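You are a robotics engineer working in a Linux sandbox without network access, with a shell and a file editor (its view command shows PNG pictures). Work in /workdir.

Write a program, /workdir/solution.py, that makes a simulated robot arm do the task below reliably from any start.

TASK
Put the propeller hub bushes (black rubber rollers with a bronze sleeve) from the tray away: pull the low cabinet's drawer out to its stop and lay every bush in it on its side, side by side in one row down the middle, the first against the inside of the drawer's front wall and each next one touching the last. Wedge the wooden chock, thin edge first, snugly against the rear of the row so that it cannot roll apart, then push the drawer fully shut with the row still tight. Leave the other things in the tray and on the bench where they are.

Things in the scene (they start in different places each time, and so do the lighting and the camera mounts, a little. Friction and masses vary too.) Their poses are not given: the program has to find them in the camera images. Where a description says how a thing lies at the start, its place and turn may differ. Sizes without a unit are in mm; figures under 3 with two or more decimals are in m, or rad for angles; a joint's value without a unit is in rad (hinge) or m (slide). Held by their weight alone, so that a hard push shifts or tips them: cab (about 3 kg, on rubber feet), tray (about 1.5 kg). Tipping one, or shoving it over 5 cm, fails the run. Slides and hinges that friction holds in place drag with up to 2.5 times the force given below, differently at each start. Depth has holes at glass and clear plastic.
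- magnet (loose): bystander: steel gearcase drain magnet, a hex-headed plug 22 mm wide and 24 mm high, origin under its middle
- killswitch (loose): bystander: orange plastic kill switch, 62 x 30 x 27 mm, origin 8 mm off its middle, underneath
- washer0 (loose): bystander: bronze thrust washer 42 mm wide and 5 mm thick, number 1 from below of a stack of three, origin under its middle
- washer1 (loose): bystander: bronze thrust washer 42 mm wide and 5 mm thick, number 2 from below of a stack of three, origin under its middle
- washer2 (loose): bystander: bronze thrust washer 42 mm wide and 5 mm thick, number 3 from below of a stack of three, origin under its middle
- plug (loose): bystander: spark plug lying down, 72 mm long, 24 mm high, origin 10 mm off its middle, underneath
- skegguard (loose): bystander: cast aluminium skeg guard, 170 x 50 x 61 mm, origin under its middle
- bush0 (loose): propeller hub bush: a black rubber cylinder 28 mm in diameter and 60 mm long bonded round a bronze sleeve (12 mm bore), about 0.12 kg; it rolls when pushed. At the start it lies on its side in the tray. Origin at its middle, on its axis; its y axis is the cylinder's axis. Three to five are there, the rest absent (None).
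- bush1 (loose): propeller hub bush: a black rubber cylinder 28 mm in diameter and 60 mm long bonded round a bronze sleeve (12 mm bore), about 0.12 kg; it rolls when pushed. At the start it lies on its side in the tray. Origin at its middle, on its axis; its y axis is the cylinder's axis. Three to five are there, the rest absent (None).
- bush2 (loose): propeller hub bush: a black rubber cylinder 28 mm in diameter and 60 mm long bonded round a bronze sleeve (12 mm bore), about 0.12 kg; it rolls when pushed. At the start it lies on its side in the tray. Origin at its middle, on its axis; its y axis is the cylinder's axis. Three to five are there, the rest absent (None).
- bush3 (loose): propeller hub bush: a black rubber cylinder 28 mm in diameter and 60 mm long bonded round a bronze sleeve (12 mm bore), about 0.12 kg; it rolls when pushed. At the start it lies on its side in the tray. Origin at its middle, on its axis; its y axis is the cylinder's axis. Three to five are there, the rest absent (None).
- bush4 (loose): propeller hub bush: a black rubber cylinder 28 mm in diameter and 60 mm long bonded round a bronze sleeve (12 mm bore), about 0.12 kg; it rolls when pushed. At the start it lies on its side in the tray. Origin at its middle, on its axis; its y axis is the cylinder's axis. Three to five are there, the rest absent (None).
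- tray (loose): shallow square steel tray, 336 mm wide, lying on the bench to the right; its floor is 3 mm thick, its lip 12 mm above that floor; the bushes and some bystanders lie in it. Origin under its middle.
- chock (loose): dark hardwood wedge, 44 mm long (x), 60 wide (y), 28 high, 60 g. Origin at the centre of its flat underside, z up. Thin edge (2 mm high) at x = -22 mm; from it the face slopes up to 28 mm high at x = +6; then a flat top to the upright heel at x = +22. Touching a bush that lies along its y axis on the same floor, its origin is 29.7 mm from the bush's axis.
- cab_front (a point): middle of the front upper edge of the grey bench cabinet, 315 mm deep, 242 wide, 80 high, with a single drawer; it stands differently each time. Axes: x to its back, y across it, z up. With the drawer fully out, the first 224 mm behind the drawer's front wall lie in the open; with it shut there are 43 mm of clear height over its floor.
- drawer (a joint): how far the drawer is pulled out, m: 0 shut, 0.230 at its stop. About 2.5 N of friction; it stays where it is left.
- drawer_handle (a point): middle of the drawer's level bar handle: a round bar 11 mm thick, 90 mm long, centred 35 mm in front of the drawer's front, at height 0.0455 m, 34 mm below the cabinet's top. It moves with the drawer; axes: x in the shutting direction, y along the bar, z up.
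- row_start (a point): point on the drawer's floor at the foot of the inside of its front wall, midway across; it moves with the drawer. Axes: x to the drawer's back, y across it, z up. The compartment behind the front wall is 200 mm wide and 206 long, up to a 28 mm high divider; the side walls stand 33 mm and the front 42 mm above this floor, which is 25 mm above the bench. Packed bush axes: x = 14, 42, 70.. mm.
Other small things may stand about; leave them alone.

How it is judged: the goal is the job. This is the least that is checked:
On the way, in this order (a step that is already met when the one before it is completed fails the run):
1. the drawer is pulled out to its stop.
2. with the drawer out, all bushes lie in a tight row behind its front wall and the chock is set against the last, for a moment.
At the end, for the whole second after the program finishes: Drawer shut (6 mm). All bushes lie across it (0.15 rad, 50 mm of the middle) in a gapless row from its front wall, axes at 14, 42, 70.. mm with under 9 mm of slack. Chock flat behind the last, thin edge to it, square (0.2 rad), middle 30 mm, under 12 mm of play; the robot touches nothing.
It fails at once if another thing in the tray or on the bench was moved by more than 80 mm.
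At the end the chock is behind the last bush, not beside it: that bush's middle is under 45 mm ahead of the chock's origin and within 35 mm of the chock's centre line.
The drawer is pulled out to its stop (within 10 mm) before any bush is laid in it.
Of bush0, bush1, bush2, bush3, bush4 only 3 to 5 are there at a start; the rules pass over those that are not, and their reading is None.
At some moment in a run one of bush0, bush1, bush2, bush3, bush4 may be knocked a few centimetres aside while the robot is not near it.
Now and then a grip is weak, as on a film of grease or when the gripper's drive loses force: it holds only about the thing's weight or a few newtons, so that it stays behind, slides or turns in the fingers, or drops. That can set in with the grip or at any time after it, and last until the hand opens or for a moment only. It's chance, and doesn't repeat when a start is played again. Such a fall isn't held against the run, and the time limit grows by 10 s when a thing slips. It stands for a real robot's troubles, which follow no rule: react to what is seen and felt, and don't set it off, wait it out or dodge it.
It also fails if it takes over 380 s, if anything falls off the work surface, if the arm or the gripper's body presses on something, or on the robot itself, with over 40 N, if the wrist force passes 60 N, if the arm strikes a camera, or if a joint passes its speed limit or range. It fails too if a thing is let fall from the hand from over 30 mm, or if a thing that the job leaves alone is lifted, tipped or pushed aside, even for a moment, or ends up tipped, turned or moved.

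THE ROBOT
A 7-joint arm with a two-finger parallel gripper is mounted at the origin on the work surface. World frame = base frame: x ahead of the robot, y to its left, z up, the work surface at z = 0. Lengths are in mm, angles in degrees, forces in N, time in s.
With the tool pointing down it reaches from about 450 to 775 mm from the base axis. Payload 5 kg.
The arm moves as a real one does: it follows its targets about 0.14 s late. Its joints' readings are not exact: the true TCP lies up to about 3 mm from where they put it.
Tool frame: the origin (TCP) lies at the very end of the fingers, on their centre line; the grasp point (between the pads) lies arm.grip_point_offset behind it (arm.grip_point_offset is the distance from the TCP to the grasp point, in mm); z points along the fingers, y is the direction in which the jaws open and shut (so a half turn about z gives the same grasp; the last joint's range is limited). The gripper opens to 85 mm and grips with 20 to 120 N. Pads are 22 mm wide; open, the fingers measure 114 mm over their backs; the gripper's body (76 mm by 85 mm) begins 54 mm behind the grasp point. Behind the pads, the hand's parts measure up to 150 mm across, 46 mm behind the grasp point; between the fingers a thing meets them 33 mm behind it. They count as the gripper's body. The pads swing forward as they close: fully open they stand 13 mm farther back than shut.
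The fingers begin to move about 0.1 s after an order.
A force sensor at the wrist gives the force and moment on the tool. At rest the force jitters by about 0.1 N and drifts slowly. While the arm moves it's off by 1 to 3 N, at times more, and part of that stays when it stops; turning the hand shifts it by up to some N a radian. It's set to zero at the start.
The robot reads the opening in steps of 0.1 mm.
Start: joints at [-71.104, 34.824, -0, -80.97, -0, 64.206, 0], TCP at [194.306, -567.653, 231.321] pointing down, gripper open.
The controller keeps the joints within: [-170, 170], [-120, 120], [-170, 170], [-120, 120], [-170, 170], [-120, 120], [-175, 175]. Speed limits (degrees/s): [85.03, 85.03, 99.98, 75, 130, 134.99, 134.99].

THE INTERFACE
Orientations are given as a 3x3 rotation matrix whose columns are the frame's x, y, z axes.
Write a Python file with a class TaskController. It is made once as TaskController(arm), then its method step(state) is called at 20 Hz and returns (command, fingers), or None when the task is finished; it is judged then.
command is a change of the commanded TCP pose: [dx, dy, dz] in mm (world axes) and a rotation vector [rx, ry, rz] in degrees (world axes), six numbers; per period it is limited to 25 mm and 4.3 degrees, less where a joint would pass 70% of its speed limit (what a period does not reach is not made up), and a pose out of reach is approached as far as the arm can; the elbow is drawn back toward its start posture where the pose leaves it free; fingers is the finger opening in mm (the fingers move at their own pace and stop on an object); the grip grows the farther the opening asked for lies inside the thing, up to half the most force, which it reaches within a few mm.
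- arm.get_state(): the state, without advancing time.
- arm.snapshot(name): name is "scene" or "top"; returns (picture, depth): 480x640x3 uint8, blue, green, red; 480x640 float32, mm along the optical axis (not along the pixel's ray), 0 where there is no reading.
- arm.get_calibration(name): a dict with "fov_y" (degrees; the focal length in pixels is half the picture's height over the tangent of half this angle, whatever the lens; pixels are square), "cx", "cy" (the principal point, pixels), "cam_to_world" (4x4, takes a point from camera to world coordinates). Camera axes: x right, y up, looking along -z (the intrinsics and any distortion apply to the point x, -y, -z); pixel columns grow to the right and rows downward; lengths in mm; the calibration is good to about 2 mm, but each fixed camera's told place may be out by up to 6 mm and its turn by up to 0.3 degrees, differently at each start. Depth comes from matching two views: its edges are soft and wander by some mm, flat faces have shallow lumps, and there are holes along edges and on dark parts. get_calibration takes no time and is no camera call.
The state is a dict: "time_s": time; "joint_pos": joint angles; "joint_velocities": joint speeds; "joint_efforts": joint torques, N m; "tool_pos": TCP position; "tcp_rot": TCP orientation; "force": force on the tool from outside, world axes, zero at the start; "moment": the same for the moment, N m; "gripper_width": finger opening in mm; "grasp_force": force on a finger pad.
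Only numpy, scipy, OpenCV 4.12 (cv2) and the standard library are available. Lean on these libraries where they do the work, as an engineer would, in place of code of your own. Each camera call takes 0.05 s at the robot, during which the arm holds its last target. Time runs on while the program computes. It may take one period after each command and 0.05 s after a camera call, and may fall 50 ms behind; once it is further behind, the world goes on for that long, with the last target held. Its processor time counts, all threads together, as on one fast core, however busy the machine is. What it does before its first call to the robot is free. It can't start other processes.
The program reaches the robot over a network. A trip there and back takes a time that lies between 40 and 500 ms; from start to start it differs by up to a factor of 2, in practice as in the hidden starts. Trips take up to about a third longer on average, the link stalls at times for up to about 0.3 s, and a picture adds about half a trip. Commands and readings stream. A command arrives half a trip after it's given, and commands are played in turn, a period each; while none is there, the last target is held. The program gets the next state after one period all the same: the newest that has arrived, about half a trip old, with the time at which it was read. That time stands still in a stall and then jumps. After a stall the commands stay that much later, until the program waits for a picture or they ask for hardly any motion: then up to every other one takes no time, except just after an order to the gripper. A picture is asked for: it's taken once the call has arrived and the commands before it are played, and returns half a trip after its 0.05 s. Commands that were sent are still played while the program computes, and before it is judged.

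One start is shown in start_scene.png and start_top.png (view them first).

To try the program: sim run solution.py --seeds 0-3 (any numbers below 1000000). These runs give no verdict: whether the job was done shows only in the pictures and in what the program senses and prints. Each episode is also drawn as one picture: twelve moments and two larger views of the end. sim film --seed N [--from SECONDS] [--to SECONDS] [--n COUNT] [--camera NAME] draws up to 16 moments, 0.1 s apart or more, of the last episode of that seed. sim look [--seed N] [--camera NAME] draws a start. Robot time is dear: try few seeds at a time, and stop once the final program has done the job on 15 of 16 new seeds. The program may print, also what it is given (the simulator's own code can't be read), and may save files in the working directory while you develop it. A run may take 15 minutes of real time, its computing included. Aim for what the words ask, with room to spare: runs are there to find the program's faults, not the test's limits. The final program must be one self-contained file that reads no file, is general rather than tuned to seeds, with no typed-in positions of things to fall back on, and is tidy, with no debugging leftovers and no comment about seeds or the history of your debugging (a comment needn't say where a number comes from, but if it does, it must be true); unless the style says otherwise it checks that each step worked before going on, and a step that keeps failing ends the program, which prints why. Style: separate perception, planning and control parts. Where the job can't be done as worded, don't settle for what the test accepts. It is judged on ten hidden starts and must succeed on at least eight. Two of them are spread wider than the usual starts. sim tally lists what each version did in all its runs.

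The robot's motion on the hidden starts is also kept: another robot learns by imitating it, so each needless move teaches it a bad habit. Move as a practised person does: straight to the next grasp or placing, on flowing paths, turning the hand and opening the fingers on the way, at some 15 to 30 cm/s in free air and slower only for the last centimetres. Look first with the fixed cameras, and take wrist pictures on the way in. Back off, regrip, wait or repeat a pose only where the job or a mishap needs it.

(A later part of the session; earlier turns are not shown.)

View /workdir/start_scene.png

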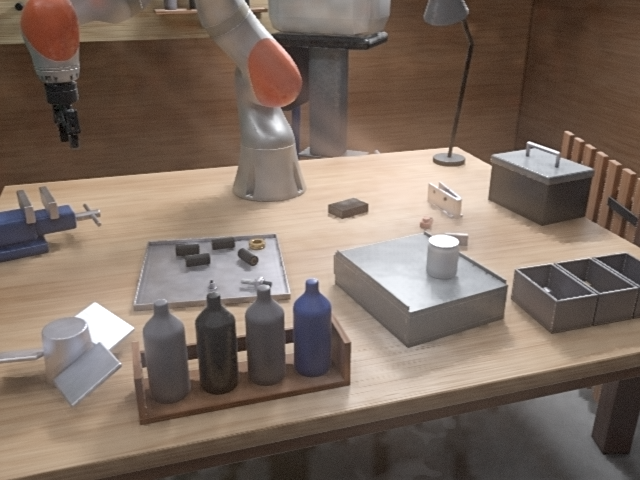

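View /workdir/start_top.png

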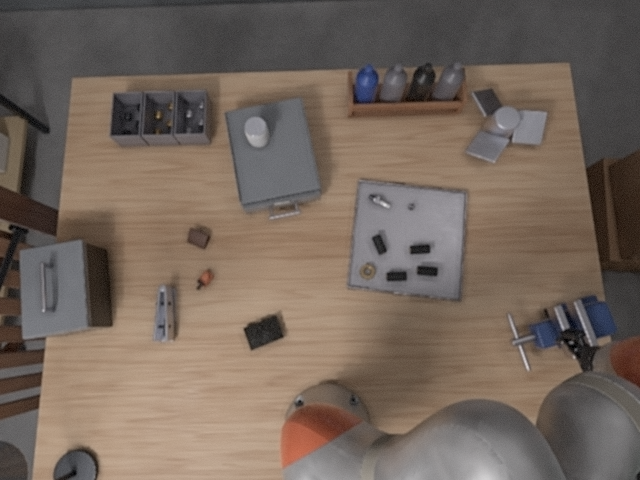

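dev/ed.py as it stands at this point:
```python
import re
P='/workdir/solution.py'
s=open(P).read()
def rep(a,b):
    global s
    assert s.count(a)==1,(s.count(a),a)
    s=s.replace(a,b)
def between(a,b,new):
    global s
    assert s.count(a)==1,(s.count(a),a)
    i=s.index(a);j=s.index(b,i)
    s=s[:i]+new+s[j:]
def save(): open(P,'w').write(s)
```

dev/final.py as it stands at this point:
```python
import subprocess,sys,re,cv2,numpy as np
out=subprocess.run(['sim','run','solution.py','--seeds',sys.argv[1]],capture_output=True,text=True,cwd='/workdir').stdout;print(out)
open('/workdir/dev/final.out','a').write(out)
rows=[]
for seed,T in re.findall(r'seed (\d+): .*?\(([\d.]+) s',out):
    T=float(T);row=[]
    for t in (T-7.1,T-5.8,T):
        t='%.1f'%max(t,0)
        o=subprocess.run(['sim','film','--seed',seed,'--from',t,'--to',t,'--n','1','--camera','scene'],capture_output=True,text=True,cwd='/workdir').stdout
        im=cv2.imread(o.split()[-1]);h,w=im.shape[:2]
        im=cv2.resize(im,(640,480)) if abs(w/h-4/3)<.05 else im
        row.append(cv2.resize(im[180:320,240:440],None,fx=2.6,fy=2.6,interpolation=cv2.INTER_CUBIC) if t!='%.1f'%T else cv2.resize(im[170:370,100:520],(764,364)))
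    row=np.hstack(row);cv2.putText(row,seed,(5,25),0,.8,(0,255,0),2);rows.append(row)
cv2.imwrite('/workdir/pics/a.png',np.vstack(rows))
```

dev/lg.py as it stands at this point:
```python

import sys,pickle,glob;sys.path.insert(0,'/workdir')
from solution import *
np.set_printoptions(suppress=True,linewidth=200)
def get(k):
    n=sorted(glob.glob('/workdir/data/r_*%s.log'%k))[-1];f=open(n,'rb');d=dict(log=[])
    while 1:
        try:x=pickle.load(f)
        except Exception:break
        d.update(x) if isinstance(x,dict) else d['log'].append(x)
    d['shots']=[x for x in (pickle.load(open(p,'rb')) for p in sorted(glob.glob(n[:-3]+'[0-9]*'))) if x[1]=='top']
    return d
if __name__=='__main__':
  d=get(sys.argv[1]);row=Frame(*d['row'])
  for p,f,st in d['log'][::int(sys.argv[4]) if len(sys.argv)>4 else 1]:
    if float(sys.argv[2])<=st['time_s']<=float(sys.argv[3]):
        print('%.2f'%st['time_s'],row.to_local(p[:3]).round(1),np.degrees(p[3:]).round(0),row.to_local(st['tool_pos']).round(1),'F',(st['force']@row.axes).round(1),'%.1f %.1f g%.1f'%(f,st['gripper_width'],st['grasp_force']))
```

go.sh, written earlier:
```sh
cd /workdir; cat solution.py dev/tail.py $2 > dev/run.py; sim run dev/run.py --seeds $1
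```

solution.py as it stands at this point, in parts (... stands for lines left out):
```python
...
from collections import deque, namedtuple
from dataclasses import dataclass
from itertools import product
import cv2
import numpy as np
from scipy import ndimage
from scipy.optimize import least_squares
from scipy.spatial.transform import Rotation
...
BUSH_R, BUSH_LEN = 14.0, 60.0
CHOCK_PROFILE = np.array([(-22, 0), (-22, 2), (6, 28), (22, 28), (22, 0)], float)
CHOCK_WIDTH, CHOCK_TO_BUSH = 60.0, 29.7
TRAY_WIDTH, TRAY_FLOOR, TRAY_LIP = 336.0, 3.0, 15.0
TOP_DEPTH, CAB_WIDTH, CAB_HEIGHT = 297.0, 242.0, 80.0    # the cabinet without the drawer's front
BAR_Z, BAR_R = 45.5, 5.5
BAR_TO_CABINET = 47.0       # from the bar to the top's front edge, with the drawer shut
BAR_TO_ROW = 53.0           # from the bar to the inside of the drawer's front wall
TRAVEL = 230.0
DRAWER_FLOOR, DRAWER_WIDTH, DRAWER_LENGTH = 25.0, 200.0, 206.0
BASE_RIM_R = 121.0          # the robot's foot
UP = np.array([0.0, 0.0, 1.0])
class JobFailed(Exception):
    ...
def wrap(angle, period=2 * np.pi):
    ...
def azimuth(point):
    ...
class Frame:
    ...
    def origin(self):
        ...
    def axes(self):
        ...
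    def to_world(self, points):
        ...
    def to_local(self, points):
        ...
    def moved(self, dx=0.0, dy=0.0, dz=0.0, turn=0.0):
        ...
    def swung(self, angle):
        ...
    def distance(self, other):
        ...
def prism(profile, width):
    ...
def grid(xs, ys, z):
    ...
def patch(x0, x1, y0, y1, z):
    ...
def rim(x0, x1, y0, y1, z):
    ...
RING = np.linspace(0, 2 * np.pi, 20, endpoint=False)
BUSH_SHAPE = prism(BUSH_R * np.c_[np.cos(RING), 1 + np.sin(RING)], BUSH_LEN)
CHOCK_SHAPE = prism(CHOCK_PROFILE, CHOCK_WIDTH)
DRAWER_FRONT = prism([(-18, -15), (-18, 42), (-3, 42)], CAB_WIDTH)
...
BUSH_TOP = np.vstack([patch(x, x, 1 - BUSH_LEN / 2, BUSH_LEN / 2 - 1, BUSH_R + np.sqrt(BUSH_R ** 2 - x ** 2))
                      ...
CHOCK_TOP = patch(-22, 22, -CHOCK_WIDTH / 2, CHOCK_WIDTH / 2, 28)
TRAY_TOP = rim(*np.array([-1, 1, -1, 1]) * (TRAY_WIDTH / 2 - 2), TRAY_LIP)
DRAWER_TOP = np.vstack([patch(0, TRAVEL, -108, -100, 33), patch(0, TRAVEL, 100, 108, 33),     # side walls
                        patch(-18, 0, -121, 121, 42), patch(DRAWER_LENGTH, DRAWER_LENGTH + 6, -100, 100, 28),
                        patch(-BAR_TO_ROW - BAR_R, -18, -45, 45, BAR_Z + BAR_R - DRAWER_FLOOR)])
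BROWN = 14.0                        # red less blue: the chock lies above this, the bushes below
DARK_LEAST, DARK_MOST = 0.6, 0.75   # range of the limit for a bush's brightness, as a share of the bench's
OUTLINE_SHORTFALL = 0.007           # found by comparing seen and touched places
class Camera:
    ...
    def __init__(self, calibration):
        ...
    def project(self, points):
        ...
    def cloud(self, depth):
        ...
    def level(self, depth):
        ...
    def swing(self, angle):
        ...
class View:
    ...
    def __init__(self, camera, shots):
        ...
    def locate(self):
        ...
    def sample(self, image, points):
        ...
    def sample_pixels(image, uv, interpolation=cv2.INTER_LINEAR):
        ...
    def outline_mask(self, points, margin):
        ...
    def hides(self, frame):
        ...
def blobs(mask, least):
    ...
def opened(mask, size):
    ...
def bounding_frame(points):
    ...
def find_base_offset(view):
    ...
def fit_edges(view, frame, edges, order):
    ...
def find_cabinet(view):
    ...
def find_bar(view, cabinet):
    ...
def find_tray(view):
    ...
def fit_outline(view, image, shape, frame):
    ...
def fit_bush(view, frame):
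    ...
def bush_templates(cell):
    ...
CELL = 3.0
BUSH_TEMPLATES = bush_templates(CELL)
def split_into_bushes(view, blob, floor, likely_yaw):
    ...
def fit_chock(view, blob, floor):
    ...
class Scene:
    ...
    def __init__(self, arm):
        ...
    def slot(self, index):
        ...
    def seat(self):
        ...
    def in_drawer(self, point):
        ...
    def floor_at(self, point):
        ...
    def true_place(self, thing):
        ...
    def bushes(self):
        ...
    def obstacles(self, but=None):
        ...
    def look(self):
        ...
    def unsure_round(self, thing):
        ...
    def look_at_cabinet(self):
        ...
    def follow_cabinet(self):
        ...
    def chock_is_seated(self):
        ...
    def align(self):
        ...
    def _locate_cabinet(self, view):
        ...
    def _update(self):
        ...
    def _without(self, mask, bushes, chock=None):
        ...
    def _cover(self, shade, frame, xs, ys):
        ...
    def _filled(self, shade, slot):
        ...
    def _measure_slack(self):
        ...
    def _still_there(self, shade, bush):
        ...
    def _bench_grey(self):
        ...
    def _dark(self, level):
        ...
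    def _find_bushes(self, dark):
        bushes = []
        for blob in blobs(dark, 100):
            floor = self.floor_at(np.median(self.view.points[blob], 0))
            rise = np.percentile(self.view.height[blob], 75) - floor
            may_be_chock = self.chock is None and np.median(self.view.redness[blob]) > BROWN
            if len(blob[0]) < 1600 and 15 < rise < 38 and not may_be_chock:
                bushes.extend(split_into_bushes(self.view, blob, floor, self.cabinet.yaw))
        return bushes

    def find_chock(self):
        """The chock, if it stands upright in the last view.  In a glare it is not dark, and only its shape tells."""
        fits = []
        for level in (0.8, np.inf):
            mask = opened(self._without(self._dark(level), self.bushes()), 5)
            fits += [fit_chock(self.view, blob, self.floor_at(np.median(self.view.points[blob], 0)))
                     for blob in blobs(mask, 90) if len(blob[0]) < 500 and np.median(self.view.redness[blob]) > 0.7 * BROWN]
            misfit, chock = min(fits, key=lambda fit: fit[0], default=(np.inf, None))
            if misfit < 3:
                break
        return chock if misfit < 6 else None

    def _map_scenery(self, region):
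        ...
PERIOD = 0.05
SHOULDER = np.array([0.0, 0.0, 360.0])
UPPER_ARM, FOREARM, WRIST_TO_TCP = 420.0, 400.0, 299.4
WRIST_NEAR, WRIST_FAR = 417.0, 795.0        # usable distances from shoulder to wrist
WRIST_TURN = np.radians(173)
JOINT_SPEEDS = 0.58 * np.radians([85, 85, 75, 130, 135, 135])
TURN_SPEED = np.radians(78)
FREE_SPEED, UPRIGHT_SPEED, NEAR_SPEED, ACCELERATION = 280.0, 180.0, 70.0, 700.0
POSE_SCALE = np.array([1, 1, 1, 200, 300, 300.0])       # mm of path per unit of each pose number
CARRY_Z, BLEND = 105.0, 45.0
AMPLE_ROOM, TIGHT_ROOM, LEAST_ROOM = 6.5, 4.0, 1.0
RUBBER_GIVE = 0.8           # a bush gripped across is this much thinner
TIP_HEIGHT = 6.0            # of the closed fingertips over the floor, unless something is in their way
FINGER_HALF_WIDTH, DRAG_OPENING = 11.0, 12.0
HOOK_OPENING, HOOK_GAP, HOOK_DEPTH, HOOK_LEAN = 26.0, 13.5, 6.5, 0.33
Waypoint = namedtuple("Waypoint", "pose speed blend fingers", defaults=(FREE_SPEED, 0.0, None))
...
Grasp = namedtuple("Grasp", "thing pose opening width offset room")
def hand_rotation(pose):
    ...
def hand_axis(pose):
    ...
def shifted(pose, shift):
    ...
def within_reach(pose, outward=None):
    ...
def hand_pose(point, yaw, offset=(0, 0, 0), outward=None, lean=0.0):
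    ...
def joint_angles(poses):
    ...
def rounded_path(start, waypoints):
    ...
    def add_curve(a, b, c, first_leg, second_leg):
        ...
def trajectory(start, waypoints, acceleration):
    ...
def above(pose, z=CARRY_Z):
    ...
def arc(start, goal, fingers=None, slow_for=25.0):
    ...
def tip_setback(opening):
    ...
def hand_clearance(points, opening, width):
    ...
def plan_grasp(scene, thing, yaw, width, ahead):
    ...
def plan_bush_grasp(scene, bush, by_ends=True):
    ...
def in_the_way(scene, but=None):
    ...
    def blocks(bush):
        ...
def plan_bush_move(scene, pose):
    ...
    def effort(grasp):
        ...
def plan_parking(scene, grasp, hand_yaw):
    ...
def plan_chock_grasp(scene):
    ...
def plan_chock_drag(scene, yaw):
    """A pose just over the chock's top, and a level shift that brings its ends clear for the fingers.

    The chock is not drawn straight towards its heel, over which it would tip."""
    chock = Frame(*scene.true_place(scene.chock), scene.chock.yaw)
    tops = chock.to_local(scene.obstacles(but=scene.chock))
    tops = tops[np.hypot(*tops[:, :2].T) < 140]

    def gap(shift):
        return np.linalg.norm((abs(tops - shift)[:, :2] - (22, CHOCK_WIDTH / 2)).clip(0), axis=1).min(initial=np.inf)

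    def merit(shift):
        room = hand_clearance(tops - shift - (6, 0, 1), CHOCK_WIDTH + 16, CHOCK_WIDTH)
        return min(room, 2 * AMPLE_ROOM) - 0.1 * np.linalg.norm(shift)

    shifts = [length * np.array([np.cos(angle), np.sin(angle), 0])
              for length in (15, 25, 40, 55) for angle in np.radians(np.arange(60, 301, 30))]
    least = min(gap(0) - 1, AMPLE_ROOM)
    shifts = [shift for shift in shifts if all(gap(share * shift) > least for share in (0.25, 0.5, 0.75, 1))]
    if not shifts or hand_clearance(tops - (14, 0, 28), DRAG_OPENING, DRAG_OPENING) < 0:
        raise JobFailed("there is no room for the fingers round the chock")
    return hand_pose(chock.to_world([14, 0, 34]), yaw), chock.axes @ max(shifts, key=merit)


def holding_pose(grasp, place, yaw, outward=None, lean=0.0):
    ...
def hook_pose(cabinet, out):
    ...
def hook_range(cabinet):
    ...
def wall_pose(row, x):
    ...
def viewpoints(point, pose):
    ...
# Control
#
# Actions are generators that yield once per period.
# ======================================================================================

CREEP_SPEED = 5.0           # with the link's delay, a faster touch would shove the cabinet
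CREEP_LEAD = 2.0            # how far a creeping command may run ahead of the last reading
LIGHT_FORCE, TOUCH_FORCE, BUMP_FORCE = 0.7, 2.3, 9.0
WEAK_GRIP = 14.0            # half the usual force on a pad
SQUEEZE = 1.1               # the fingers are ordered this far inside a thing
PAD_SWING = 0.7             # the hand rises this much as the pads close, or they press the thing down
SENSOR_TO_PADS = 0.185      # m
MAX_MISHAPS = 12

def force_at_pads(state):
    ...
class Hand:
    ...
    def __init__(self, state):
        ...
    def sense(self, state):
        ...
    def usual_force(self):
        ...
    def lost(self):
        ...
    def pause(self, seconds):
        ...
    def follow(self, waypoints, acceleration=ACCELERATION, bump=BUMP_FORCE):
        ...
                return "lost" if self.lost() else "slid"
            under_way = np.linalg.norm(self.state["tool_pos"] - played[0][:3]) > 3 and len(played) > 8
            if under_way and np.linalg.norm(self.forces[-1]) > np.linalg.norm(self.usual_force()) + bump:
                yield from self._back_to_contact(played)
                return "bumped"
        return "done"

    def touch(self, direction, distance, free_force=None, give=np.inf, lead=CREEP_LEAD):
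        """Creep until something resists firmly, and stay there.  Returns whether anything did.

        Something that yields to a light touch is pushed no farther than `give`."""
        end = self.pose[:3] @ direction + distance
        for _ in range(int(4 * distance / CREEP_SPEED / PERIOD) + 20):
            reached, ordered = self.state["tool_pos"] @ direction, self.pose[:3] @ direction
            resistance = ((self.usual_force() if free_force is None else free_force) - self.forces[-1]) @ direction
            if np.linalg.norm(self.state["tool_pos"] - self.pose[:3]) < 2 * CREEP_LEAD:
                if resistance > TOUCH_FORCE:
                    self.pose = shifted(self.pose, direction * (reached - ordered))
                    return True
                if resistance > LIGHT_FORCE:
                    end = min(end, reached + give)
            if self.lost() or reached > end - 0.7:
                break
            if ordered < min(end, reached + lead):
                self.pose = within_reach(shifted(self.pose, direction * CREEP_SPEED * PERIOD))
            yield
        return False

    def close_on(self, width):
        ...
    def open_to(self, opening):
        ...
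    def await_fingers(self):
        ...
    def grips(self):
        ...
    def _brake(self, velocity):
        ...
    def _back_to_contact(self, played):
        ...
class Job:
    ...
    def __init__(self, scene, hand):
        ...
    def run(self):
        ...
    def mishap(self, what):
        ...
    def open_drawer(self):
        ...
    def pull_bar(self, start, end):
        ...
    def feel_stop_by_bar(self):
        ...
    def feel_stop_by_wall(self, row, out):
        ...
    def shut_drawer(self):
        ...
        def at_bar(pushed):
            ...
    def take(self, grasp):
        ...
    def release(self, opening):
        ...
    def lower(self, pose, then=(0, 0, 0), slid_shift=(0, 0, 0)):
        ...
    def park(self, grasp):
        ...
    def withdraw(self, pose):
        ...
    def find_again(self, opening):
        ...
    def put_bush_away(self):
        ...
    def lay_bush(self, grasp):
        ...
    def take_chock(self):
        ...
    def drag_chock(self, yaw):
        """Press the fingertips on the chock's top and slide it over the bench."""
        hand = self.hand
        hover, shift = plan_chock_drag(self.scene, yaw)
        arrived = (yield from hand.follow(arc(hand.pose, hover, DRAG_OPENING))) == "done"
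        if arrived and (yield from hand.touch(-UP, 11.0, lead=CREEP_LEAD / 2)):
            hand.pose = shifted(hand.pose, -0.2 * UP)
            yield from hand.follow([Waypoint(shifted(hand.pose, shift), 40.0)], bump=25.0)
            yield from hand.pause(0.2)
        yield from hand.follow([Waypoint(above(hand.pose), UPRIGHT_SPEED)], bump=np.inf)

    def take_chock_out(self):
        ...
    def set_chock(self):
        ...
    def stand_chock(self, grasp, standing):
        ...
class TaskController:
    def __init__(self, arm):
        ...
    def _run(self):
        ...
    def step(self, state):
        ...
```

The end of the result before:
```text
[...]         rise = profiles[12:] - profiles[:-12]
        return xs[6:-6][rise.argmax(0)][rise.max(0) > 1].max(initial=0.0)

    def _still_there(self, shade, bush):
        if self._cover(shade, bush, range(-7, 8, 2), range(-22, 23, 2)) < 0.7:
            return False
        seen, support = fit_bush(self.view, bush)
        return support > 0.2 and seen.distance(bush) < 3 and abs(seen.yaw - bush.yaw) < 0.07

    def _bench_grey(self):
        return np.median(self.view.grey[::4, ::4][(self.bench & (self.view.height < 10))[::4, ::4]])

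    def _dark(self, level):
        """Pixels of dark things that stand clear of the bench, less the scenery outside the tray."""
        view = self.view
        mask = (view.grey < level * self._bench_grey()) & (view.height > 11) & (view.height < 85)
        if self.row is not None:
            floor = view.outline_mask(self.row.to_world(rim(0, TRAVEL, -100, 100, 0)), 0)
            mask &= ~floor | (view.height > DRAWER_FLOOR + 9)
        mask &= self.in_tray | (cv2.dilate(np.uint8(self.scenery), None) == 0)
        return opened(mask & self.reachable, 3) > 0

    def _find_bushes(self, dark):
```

```bash
cd /workdir/dev; cat > e30.py <<'EOF'
from ed import *
rep('''                     for blob in blobs(mask, 90) if len(blob[0]) < 500 and np.median(self.view.redness[blob]) > 0.7 * BROWN]''','''                     for blob in blobs(mask, 90)
                     if len(blob[0]) < 500 and np.median(self.view.redness[blob]) > 0.7 * BROWN]''')
save()
EOF
python3 e30.py; cd ..; python3 -m pyflakes solution.py; awk 'length>120' solution.py; grep -c "lead=CREEP_LEAD" solution.py; md5sum solution.py; python3 dev/final.py 500-503
```

View /workdir/pics/a.png

```text
2
cad0c773fb77e3088ec194af48455114  solution.py
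seed 500: ran (57.18 s, 0.23 s of it while the program computed)
  peaks (forces smoothed over 0.04 s; joint_speed as a share of its limit): {'wrist_N': 19.35, 'joint_speed': 0.57}
  printed:
    Done: 4 bushes laid and chocked, drawer shut.
seed 501: ran (69.93 s, 0.29 s of it while the program computed)
  peaks (forces smoothed over 0.04 s; joint_speed as a share of its limit): {'wrist_N': 19.82, 'joint_speed': 0.57}
  printed:
    39.9 s: a bush slipped from the fingers
    Done: 3 bushes laid and chocked, drawer shut.
seed 502: ran (59.16 s, 0.3 s of it while the program computed)
  peaks (forces smoothed over 0.04 s; joint_speed as a share of its limit): {'wrist_N': 24.21, 'joint_speed': 0.58}
  printed:
    31.6 s: the chock has to be drawn clear of its neighbours first
    Done: 3 bushes laid and chocked, drawer shut.
seed 503: ran (66.28 s, 0.24 s of it while the program computed)
  peaks (forces smoothed over 0.04 s; joint_speed as a share of its limit): {'wrist_N': 19.45, 'joint_speed': 0.57}
  printed:
    20.6 s: a bush slipped from the fingers
    Done: 4 bushes laid and chocked, drawer shut.
seed 500 drawn, picture: /workdir/pics/film_123_500.png
seed 501 drawn, picture: /workdir/pics/film_123_501.png
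seed 502 drawn, picture: /workdir/pics/film_123_502.png
seed 503 drawn, picture: /workdir/pics/film_123_503.png
4 run
```

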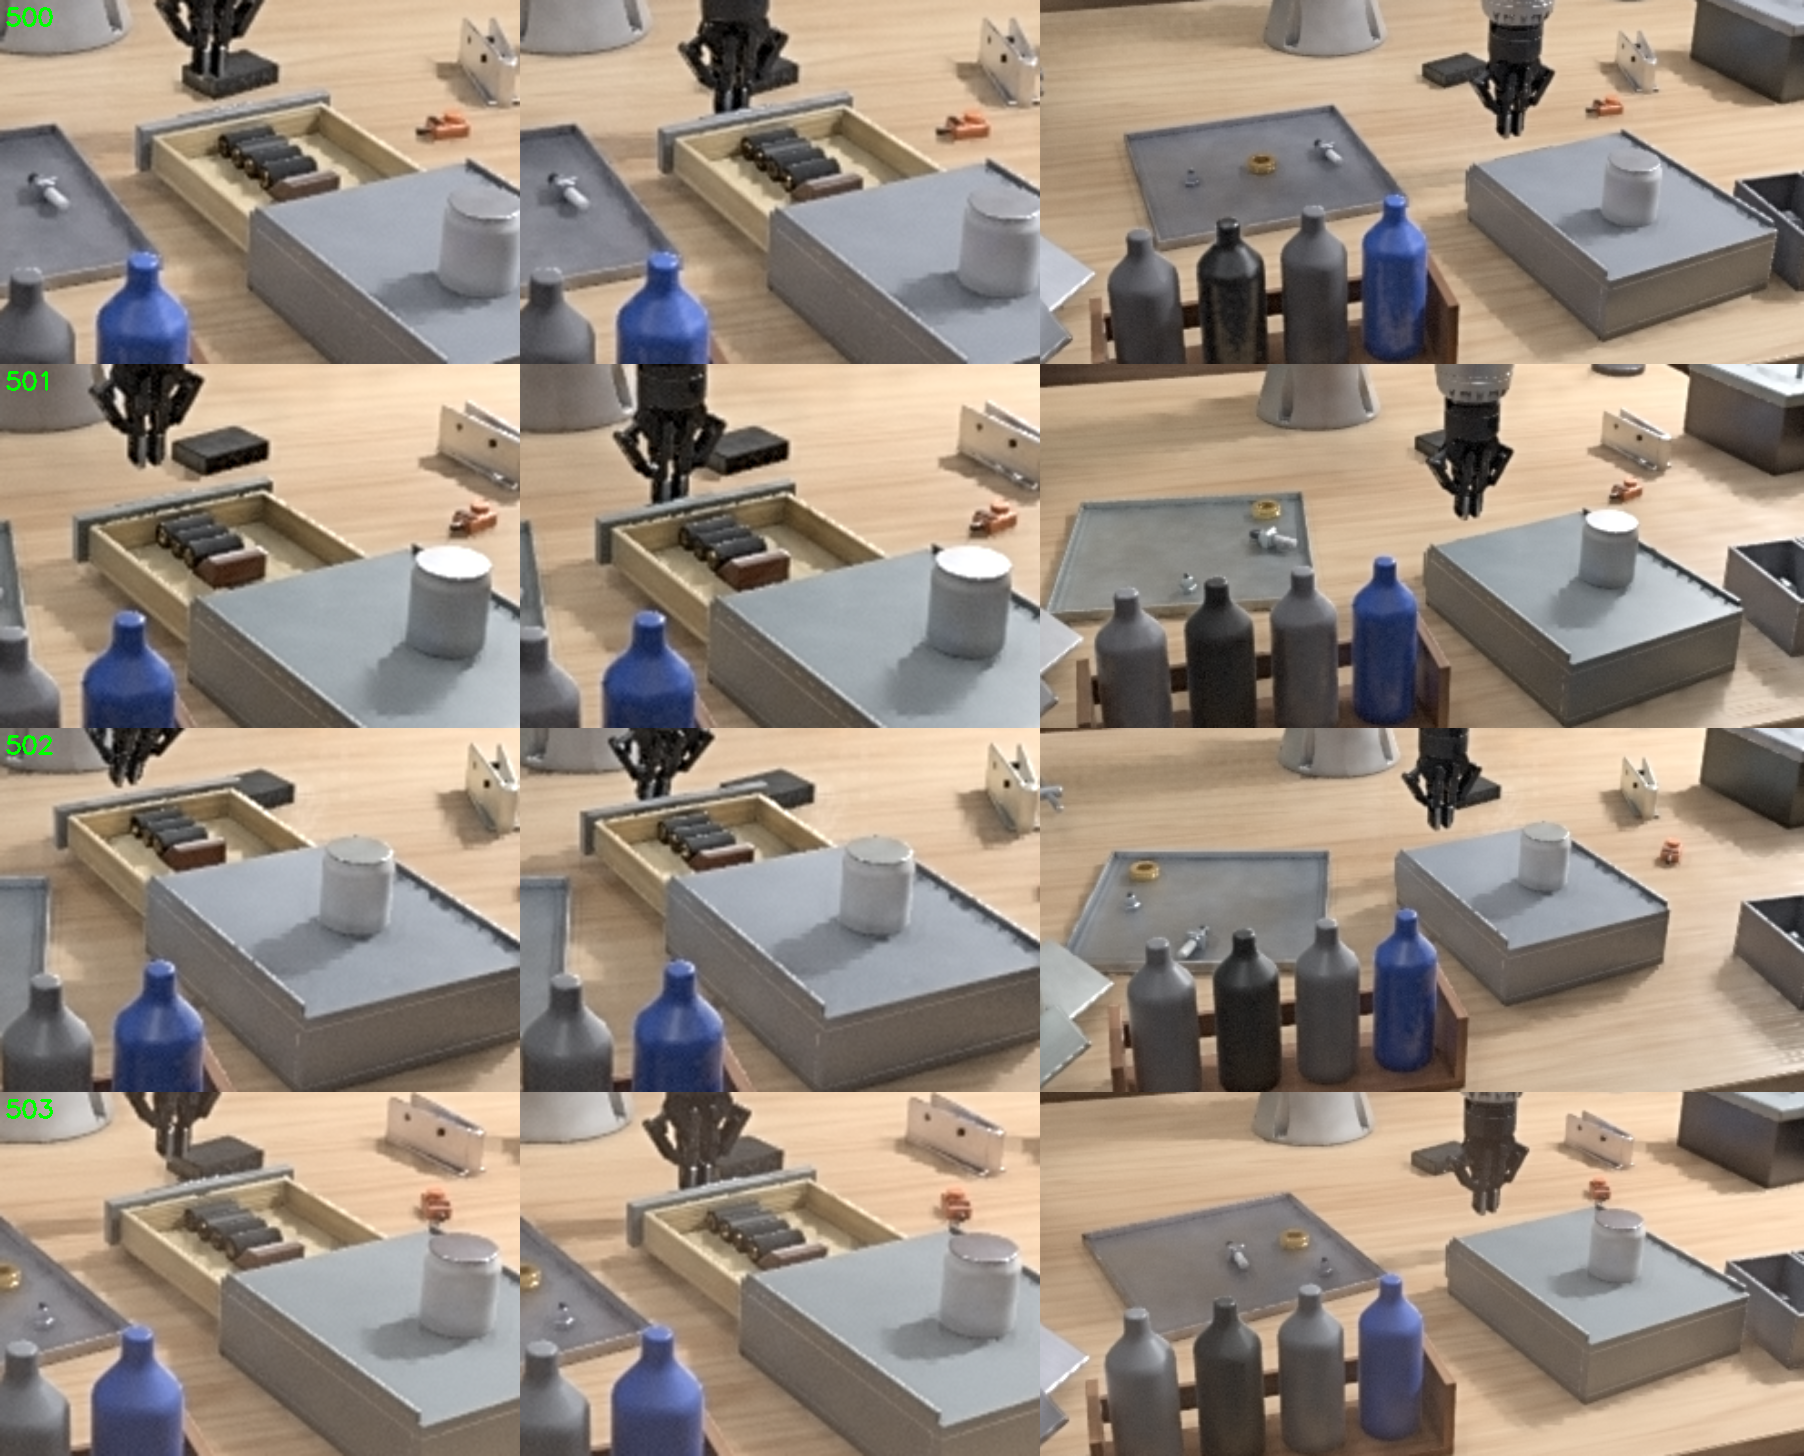

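```bash
cd /workdir; python3 dev/final.py 504-507
```

View /workdir/pics/a.png

```text
seed 504: ran (112.42 s, 0.41 s of it while the program computed)
  peaks (forces smoothed over 0.04 s; joint_speed as a share of its limit): {'wrist_N': 24.64, 'joint_speed': 0.56}
  printed:
    51.0 s: the chock slipped from the fingers
    57.3 s: the row has been disturbed
    65.5 s: a bush has to be set aside first
    Done: 5 bushes laid and chocked, drawer shut.
seed 505: ran (63.96 s, 0.35 s of it while the program computed)
  peaks (forces smoothed over 0.04 s; joint_speed as a share of its limit): {'wrist_N': 20.92, 'joint_speed': 0.56}
  printed:
    16.0 s: a bush was not felt to touch firmly; the next picture of the row decides
    Done: 5 bushes laid and chocked, drawer shut.
seed 506: ran (74.94 s, 0.28 s of it while the program computed)
  peaks (forces smoothed over 0.04 s; joint_speed as a share of its limit): {'wrist_N': 40.64, 'joint_speed': 0.58}
  printed:
    45.4 s: the chock has to be drawn clear of its neighbours first
    Done: 4 bushes laid and chocked, drawer shut.
seed 507: ran (62.98 s, 0.33 s of it while the program computed)
  peaks (forces smoothed over 0.04 s; joint_speed as a share of its limit): {'wrist_N': 22.43, 'joint_speed': 0.57}
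  printed:
    28.5 s: a bush has to be set aside first
    Done: 4 bushes laid and chocked, drawer shut.
seed 504 drawn, picture: /workdir/pics/film_127_504.png
seed 505 drawn, picture: /workdir/pics/film_127_505.png
seed 506 drawn, picture: /workdir/pics/film_127_506.png
seed 507 drawn, picture: /workdir/pics/film_127_507.png
4 run
```

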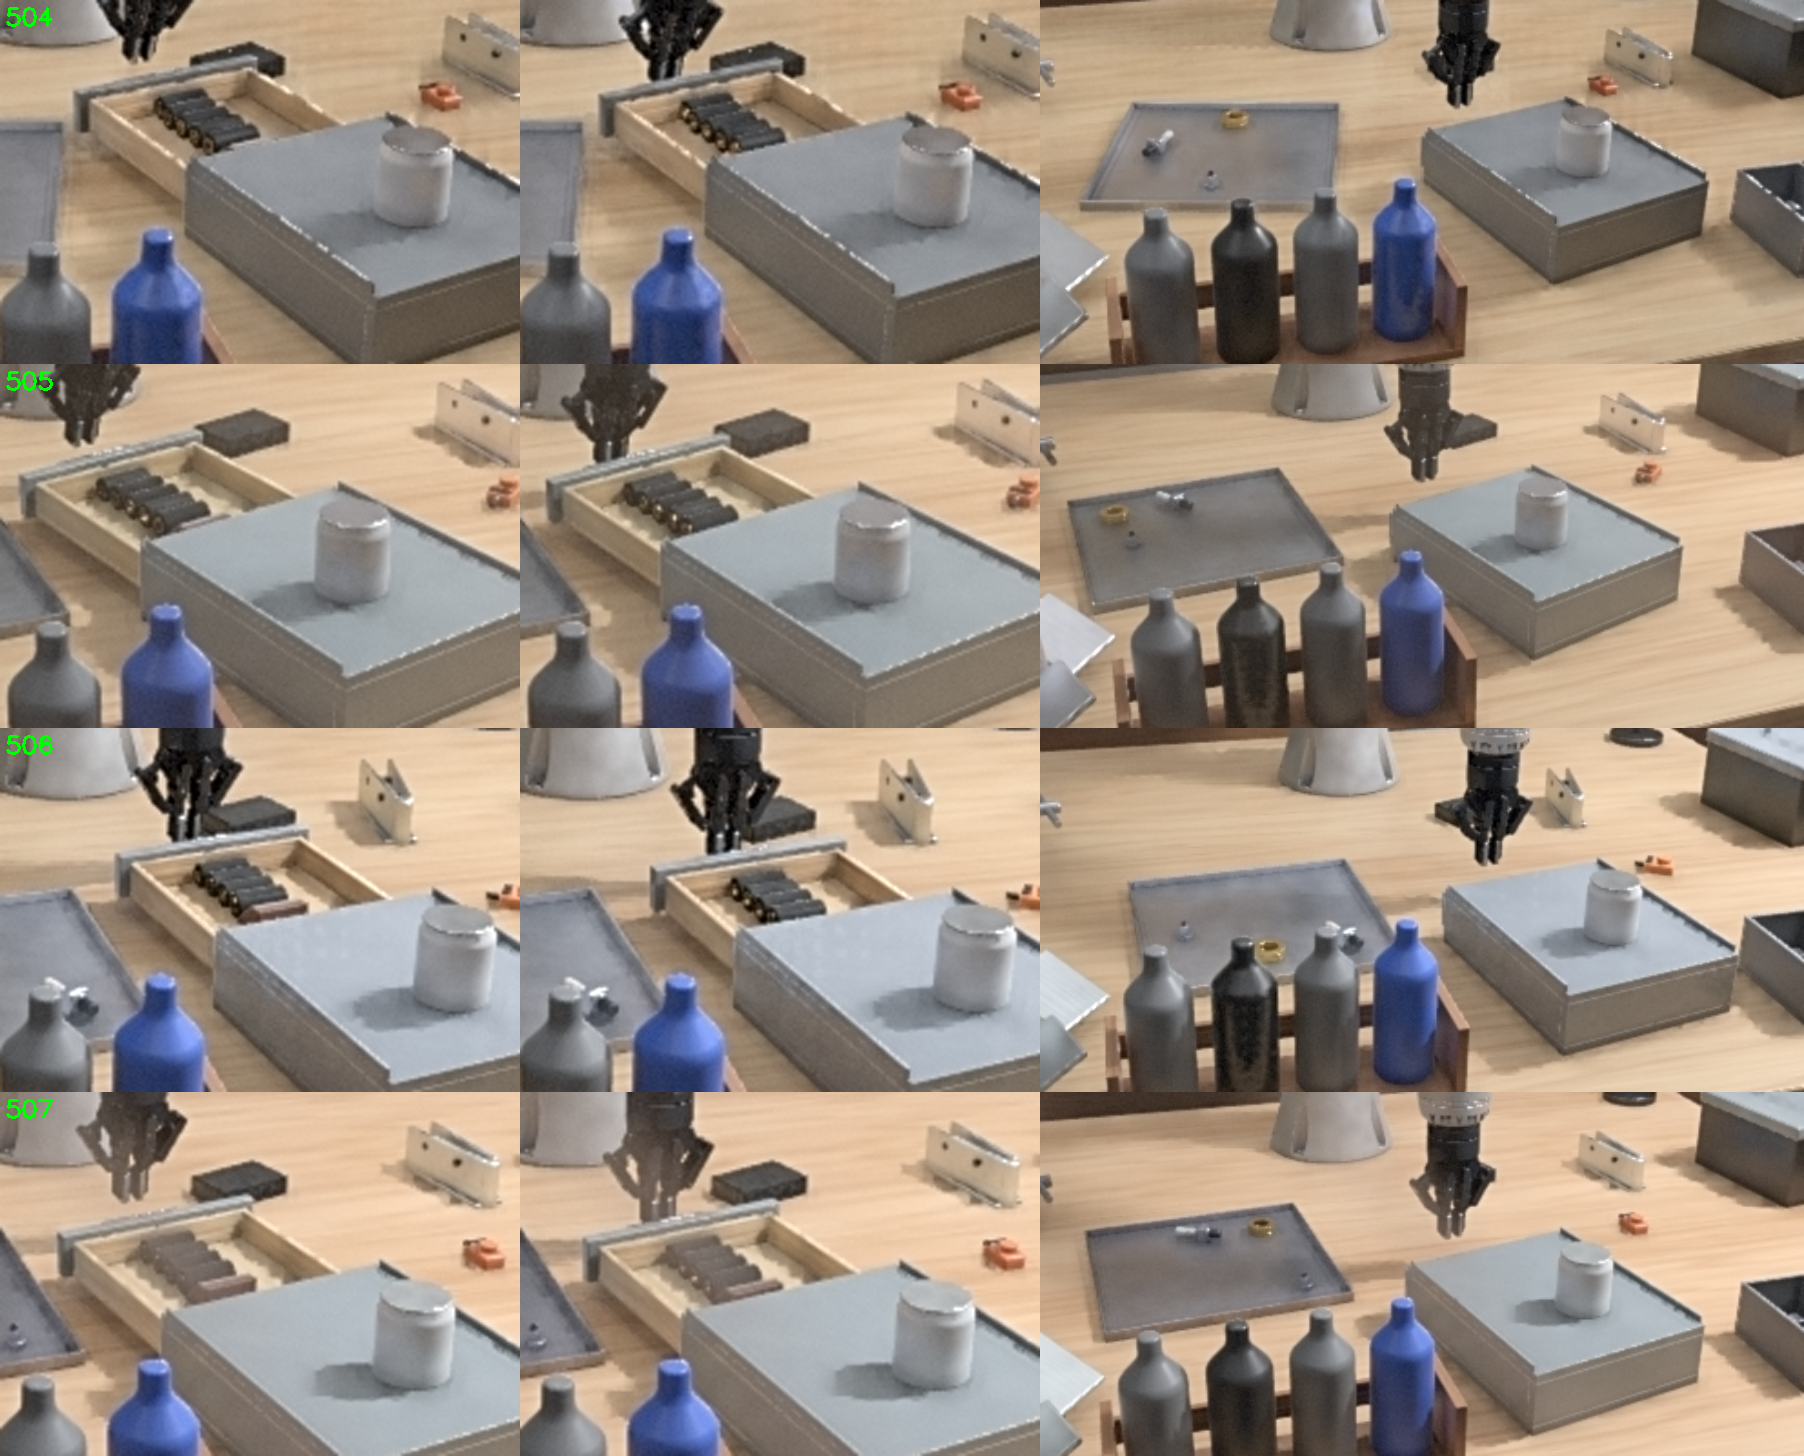

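```bash
cd /workdir/dev; bash go.sh 506 | tee o.txt; id=$(grep -o '^ *[0-9]\{6\};' o.txt | tr -d ' ;'); python3 - $id <<'EOF'
import sys
from lg import *
d=get(sys.argv[1]);L=d['log'];F=np.array([np.linalg.norm(l[2]['force']) for l in L]);i=F.argmax()
for p,f,st in L[i-24:i+30:2]: print('%.2f'%st['time_s'],p[:3].round(2),st['tool_pos'].round(2),st['force'].round(1),f,round(st['gripper_width'],1))
EOF
```

```text
seed 506: ran (82.91 s, 0.2 s of it while the program computed)
  peaks (forces smoothed over 0.04 s; joint_speed as a share of its limit): {'wrist_N': 35.45, 'joint_speed': 0.56}
  printed:
    936149; bar -4.1; 7s out 7.8; n 4 cab 691 107 dx -2.6; 15s out 2.6;(e3.4) align 0.15 deg; 22s out 2.8;(e3.2) 30s out 2.5;(e3.5) look10 laid 2 loose 0 -> 1 [] [([159.0, 19.0], -9)]
     38s down 16.4; 43s out 17.6;(e3.9) 51s out MISS 7.0;52.9 s: a bush was not felt to touch firmly; the next picture of the row decides
    (e-1.0)53.1 s: the chock has to be drawn clear of its neighbours first
     drag [-20.  35.   0.]
     57s down 5.2; now [-20.  35.   0.] -0 deg room 6.5
     71s down 1.0; 72s out -0.7; 79s in 4.3;Done: 4 bushes laid and chocked, drawer shut.
     peaks [9, 12, 11, 10, 15, 4, 1, 34, 26, 4, 19]
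seed 506 drawn, picture: /workdir/pics/film_128_506.png
1 run
58.85 [385.56 294.62  30.  ] [385.53 294.61  31.21] [0.2 0.9 0.2] 12.0 12.0
58.95 [385.56 294.62  29.75] [385.52 294.61  30.91] [ 0.2  0.8 -0.1] 12.0 12.0
59.05 [385.56 294.62  29.5 ] [385.53 294.61  30.7 ] [0.1 0.9 0.1] 12.0 12.0
59.15 [385.56 294.62  29.25] [385.54 294.62  30.45] [ 0.1  0.8 -0. ] 12.0 12.0
59.25 [385.56 294.62  29.  ] [385.53 294.61  30.13] [ 0.2  0.7 -0.1] 12.0 12.0
59.35 [385.56 294.62  28.75] [385.53 294.62  29.86] [ 0.1  1.  -0. ] 12.0 12.0
59.45 [385.56 294.62  28.5 ] [385.53 294.61  29.61] [0.3 0.9 0. ] 12.0 12.0
59.55 [385.56 294.62  28.25] [385.53 294.61  29.36] [ 0.2  0.9 -0. ] 12.0 12.0
59.65 [385.56 294.62  28.  ] [385.53 294.62  29.03] [ 0.3  0.9 -0.2] 12.0 12.0
59.75 [386.05 294.3   28.57] [385.53 294.62  28.77] [-0.8  0.1  6.9] 12.0 12.0
59.85 [389.14 292.34  28.57] [385.56 294.64  28.68] [-3.1 -1.4 18.6] 12.0 12.0
59.95 [392.46 290.22  28.57] [385.58 294.65  28.6 ] [-5.3 -2.8 29.6] 12.0 12.0
60.05 [395.78 288.11  28.57] [385.62 294.65  28.56] [-7.1 -3.2 34.5] 12.0 12.0
60.15 [399.11 285.99  28.57] [386.6  294.34  28.73] [-2.6  2.4 13.9] 12.0 12.0
60.25 [402.43 283.88  28.57] [389.07 292.77  28.76] [-1.6  2.5 10.5] 12.0 12.0
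60.35 [405.76 281.76  28.57] [392.12 290.79  28.77] [-1.8  2.3 10.3] 12.0 12.0
60.45 [409.08 279.65  28.57] [395.37 288.71  28.78] [-1.7  2.8 10.8] 12.0 12.0
60.55 [412.4  277.53  28.57] [398.68 286.6   28.78] [-1.2  2.8 10.2] 12.0 12.0
60.65 [415.73 275.42  28.57] [402.   284.5   28.79] [-2.   2.6 10.7] 12.0 12.0
60.75 [418.81 273.45  28.57] [405.33 282.39  28.8 ] [-0.8  2.5 10. ] 12.0 12.0
60.85 [419.3  273.14  28.57] [408.65 280.27  28.8 ] [-1.   2.3 10.7] 12.0 12.0
60.95 [419.3  273.14  28.57] [411.98 278.16  28.8 ] [-1.9  2.5 10.8] 12.0 12.0
61.05 [419.3  273.14  29.4 ] [415.29 276.06  28.81] [-1.6  2.4 10.3] 12.0 12.0
61.15 [419.3  273.14  36.04] [417.94 274.36  28.81] [-1.   2.6 11.1] 12.0 12.0
61.25 [419.3  273.14  49.32] [419.01 273.68  28.81] [-1.4  2.4 11.3] 12.0 12.0
61.35 [419.3  273.14  66.78] [419.29 273.51  28.87] [-0.2  2.1  5.7] 12.0 12.0
61.45 [419.3  273.14  84.24] [419.2  273.14  30.36] [ 0.4  0.7 -1.2] 12.0 12.0
```

```bash
cd /workdir/dev; cat > e31.py <<'EOF'
from ed import *
rep("hand.touch(-UP, 11.0, lead=CREEP_LEAD / 2))","hand.touch(-UP, 9.0, lead=HARD_LEAD))")
rep("chock.to_world([14, 0, 34])","chock.to_world([14, 0, 33])")
rep('''LIGHT_FORCE, TOUCH_FORCE''','''HARD_LEAD = 0.5             # the same where bare fingertips meet something hard
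LIGHT_FORCE, TOUCH_FORCE''')
rep('''            may_be_chock = self.chock is None and np.median''','''            may_be_chock = self.row and not self.chock and np.median''')
save()
EOF
python3 e31.py; python3 t14.py > t14.out; grep -c FAIL t14.out; cd ..; python3 -m pyflakes solution.py; awk 'length>120' solution.py; md5sum solution.py; echo ---- >> dev/final.out; python3 dev/final.py 506,600,601,602
```

View /workdir/pics/a.png

```text
0
c0c9f686d2a701be261e189a004af730  solution.py
seed 506: ran (75.69 s, 0.33 s of it while the program computed)
  peaks (forces smoothed over 0.04 s; joint_speed as a share of its limit): {'wrist_N': 24.39, 'joint_speed': 0.56}
  printed:
    45.5 s: the chock has to be drawn clear of its neighbours first
    Done: 4 bushes laid and chocked, drawer shut.
seed 600: ran (64.42 s, 0.33 s of it while the program computed)
  peaks (forces smoothed over 0.04 s; joint_speed as a share of its limit): {'wrist_N': 20.1, 'joint_speed': 0.58}
  printed:
    Done: 4 bushes laid and chocked, drawer shut.
seed 601: ran (66.66 s, 0.34 s of it while the program computed)
  peaks (forces smoothed over 0.04 s; joint_speed as a share of its limit): {'wrist_N': 16.73, 'joint_speed': 0.57}
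  printed:
    Done: 5 bushes laid and chocked, drawer shut.
seed 602: ran (52.23 s, 0.26 s of it while the program computed)
  peaks (forces smoothed over 0.04 s; joint_speed as a share of its limit): {'wrist_N': 20.39, 'joint_speed': 0.54}
  printed:
    Done: 3 bushes laid and chocked, drawer shut.
seed 506 drawn, picture: /workdir/pics/film_132_506.png
seed 600 drawn, picture: /workdir/pics/film_132_600.png
seed 601 drawn, picture: /workdir/pics/film_132_601.png
seed 602 drawn, picture: /workdir/pics/film_132_602.png
4 run
```

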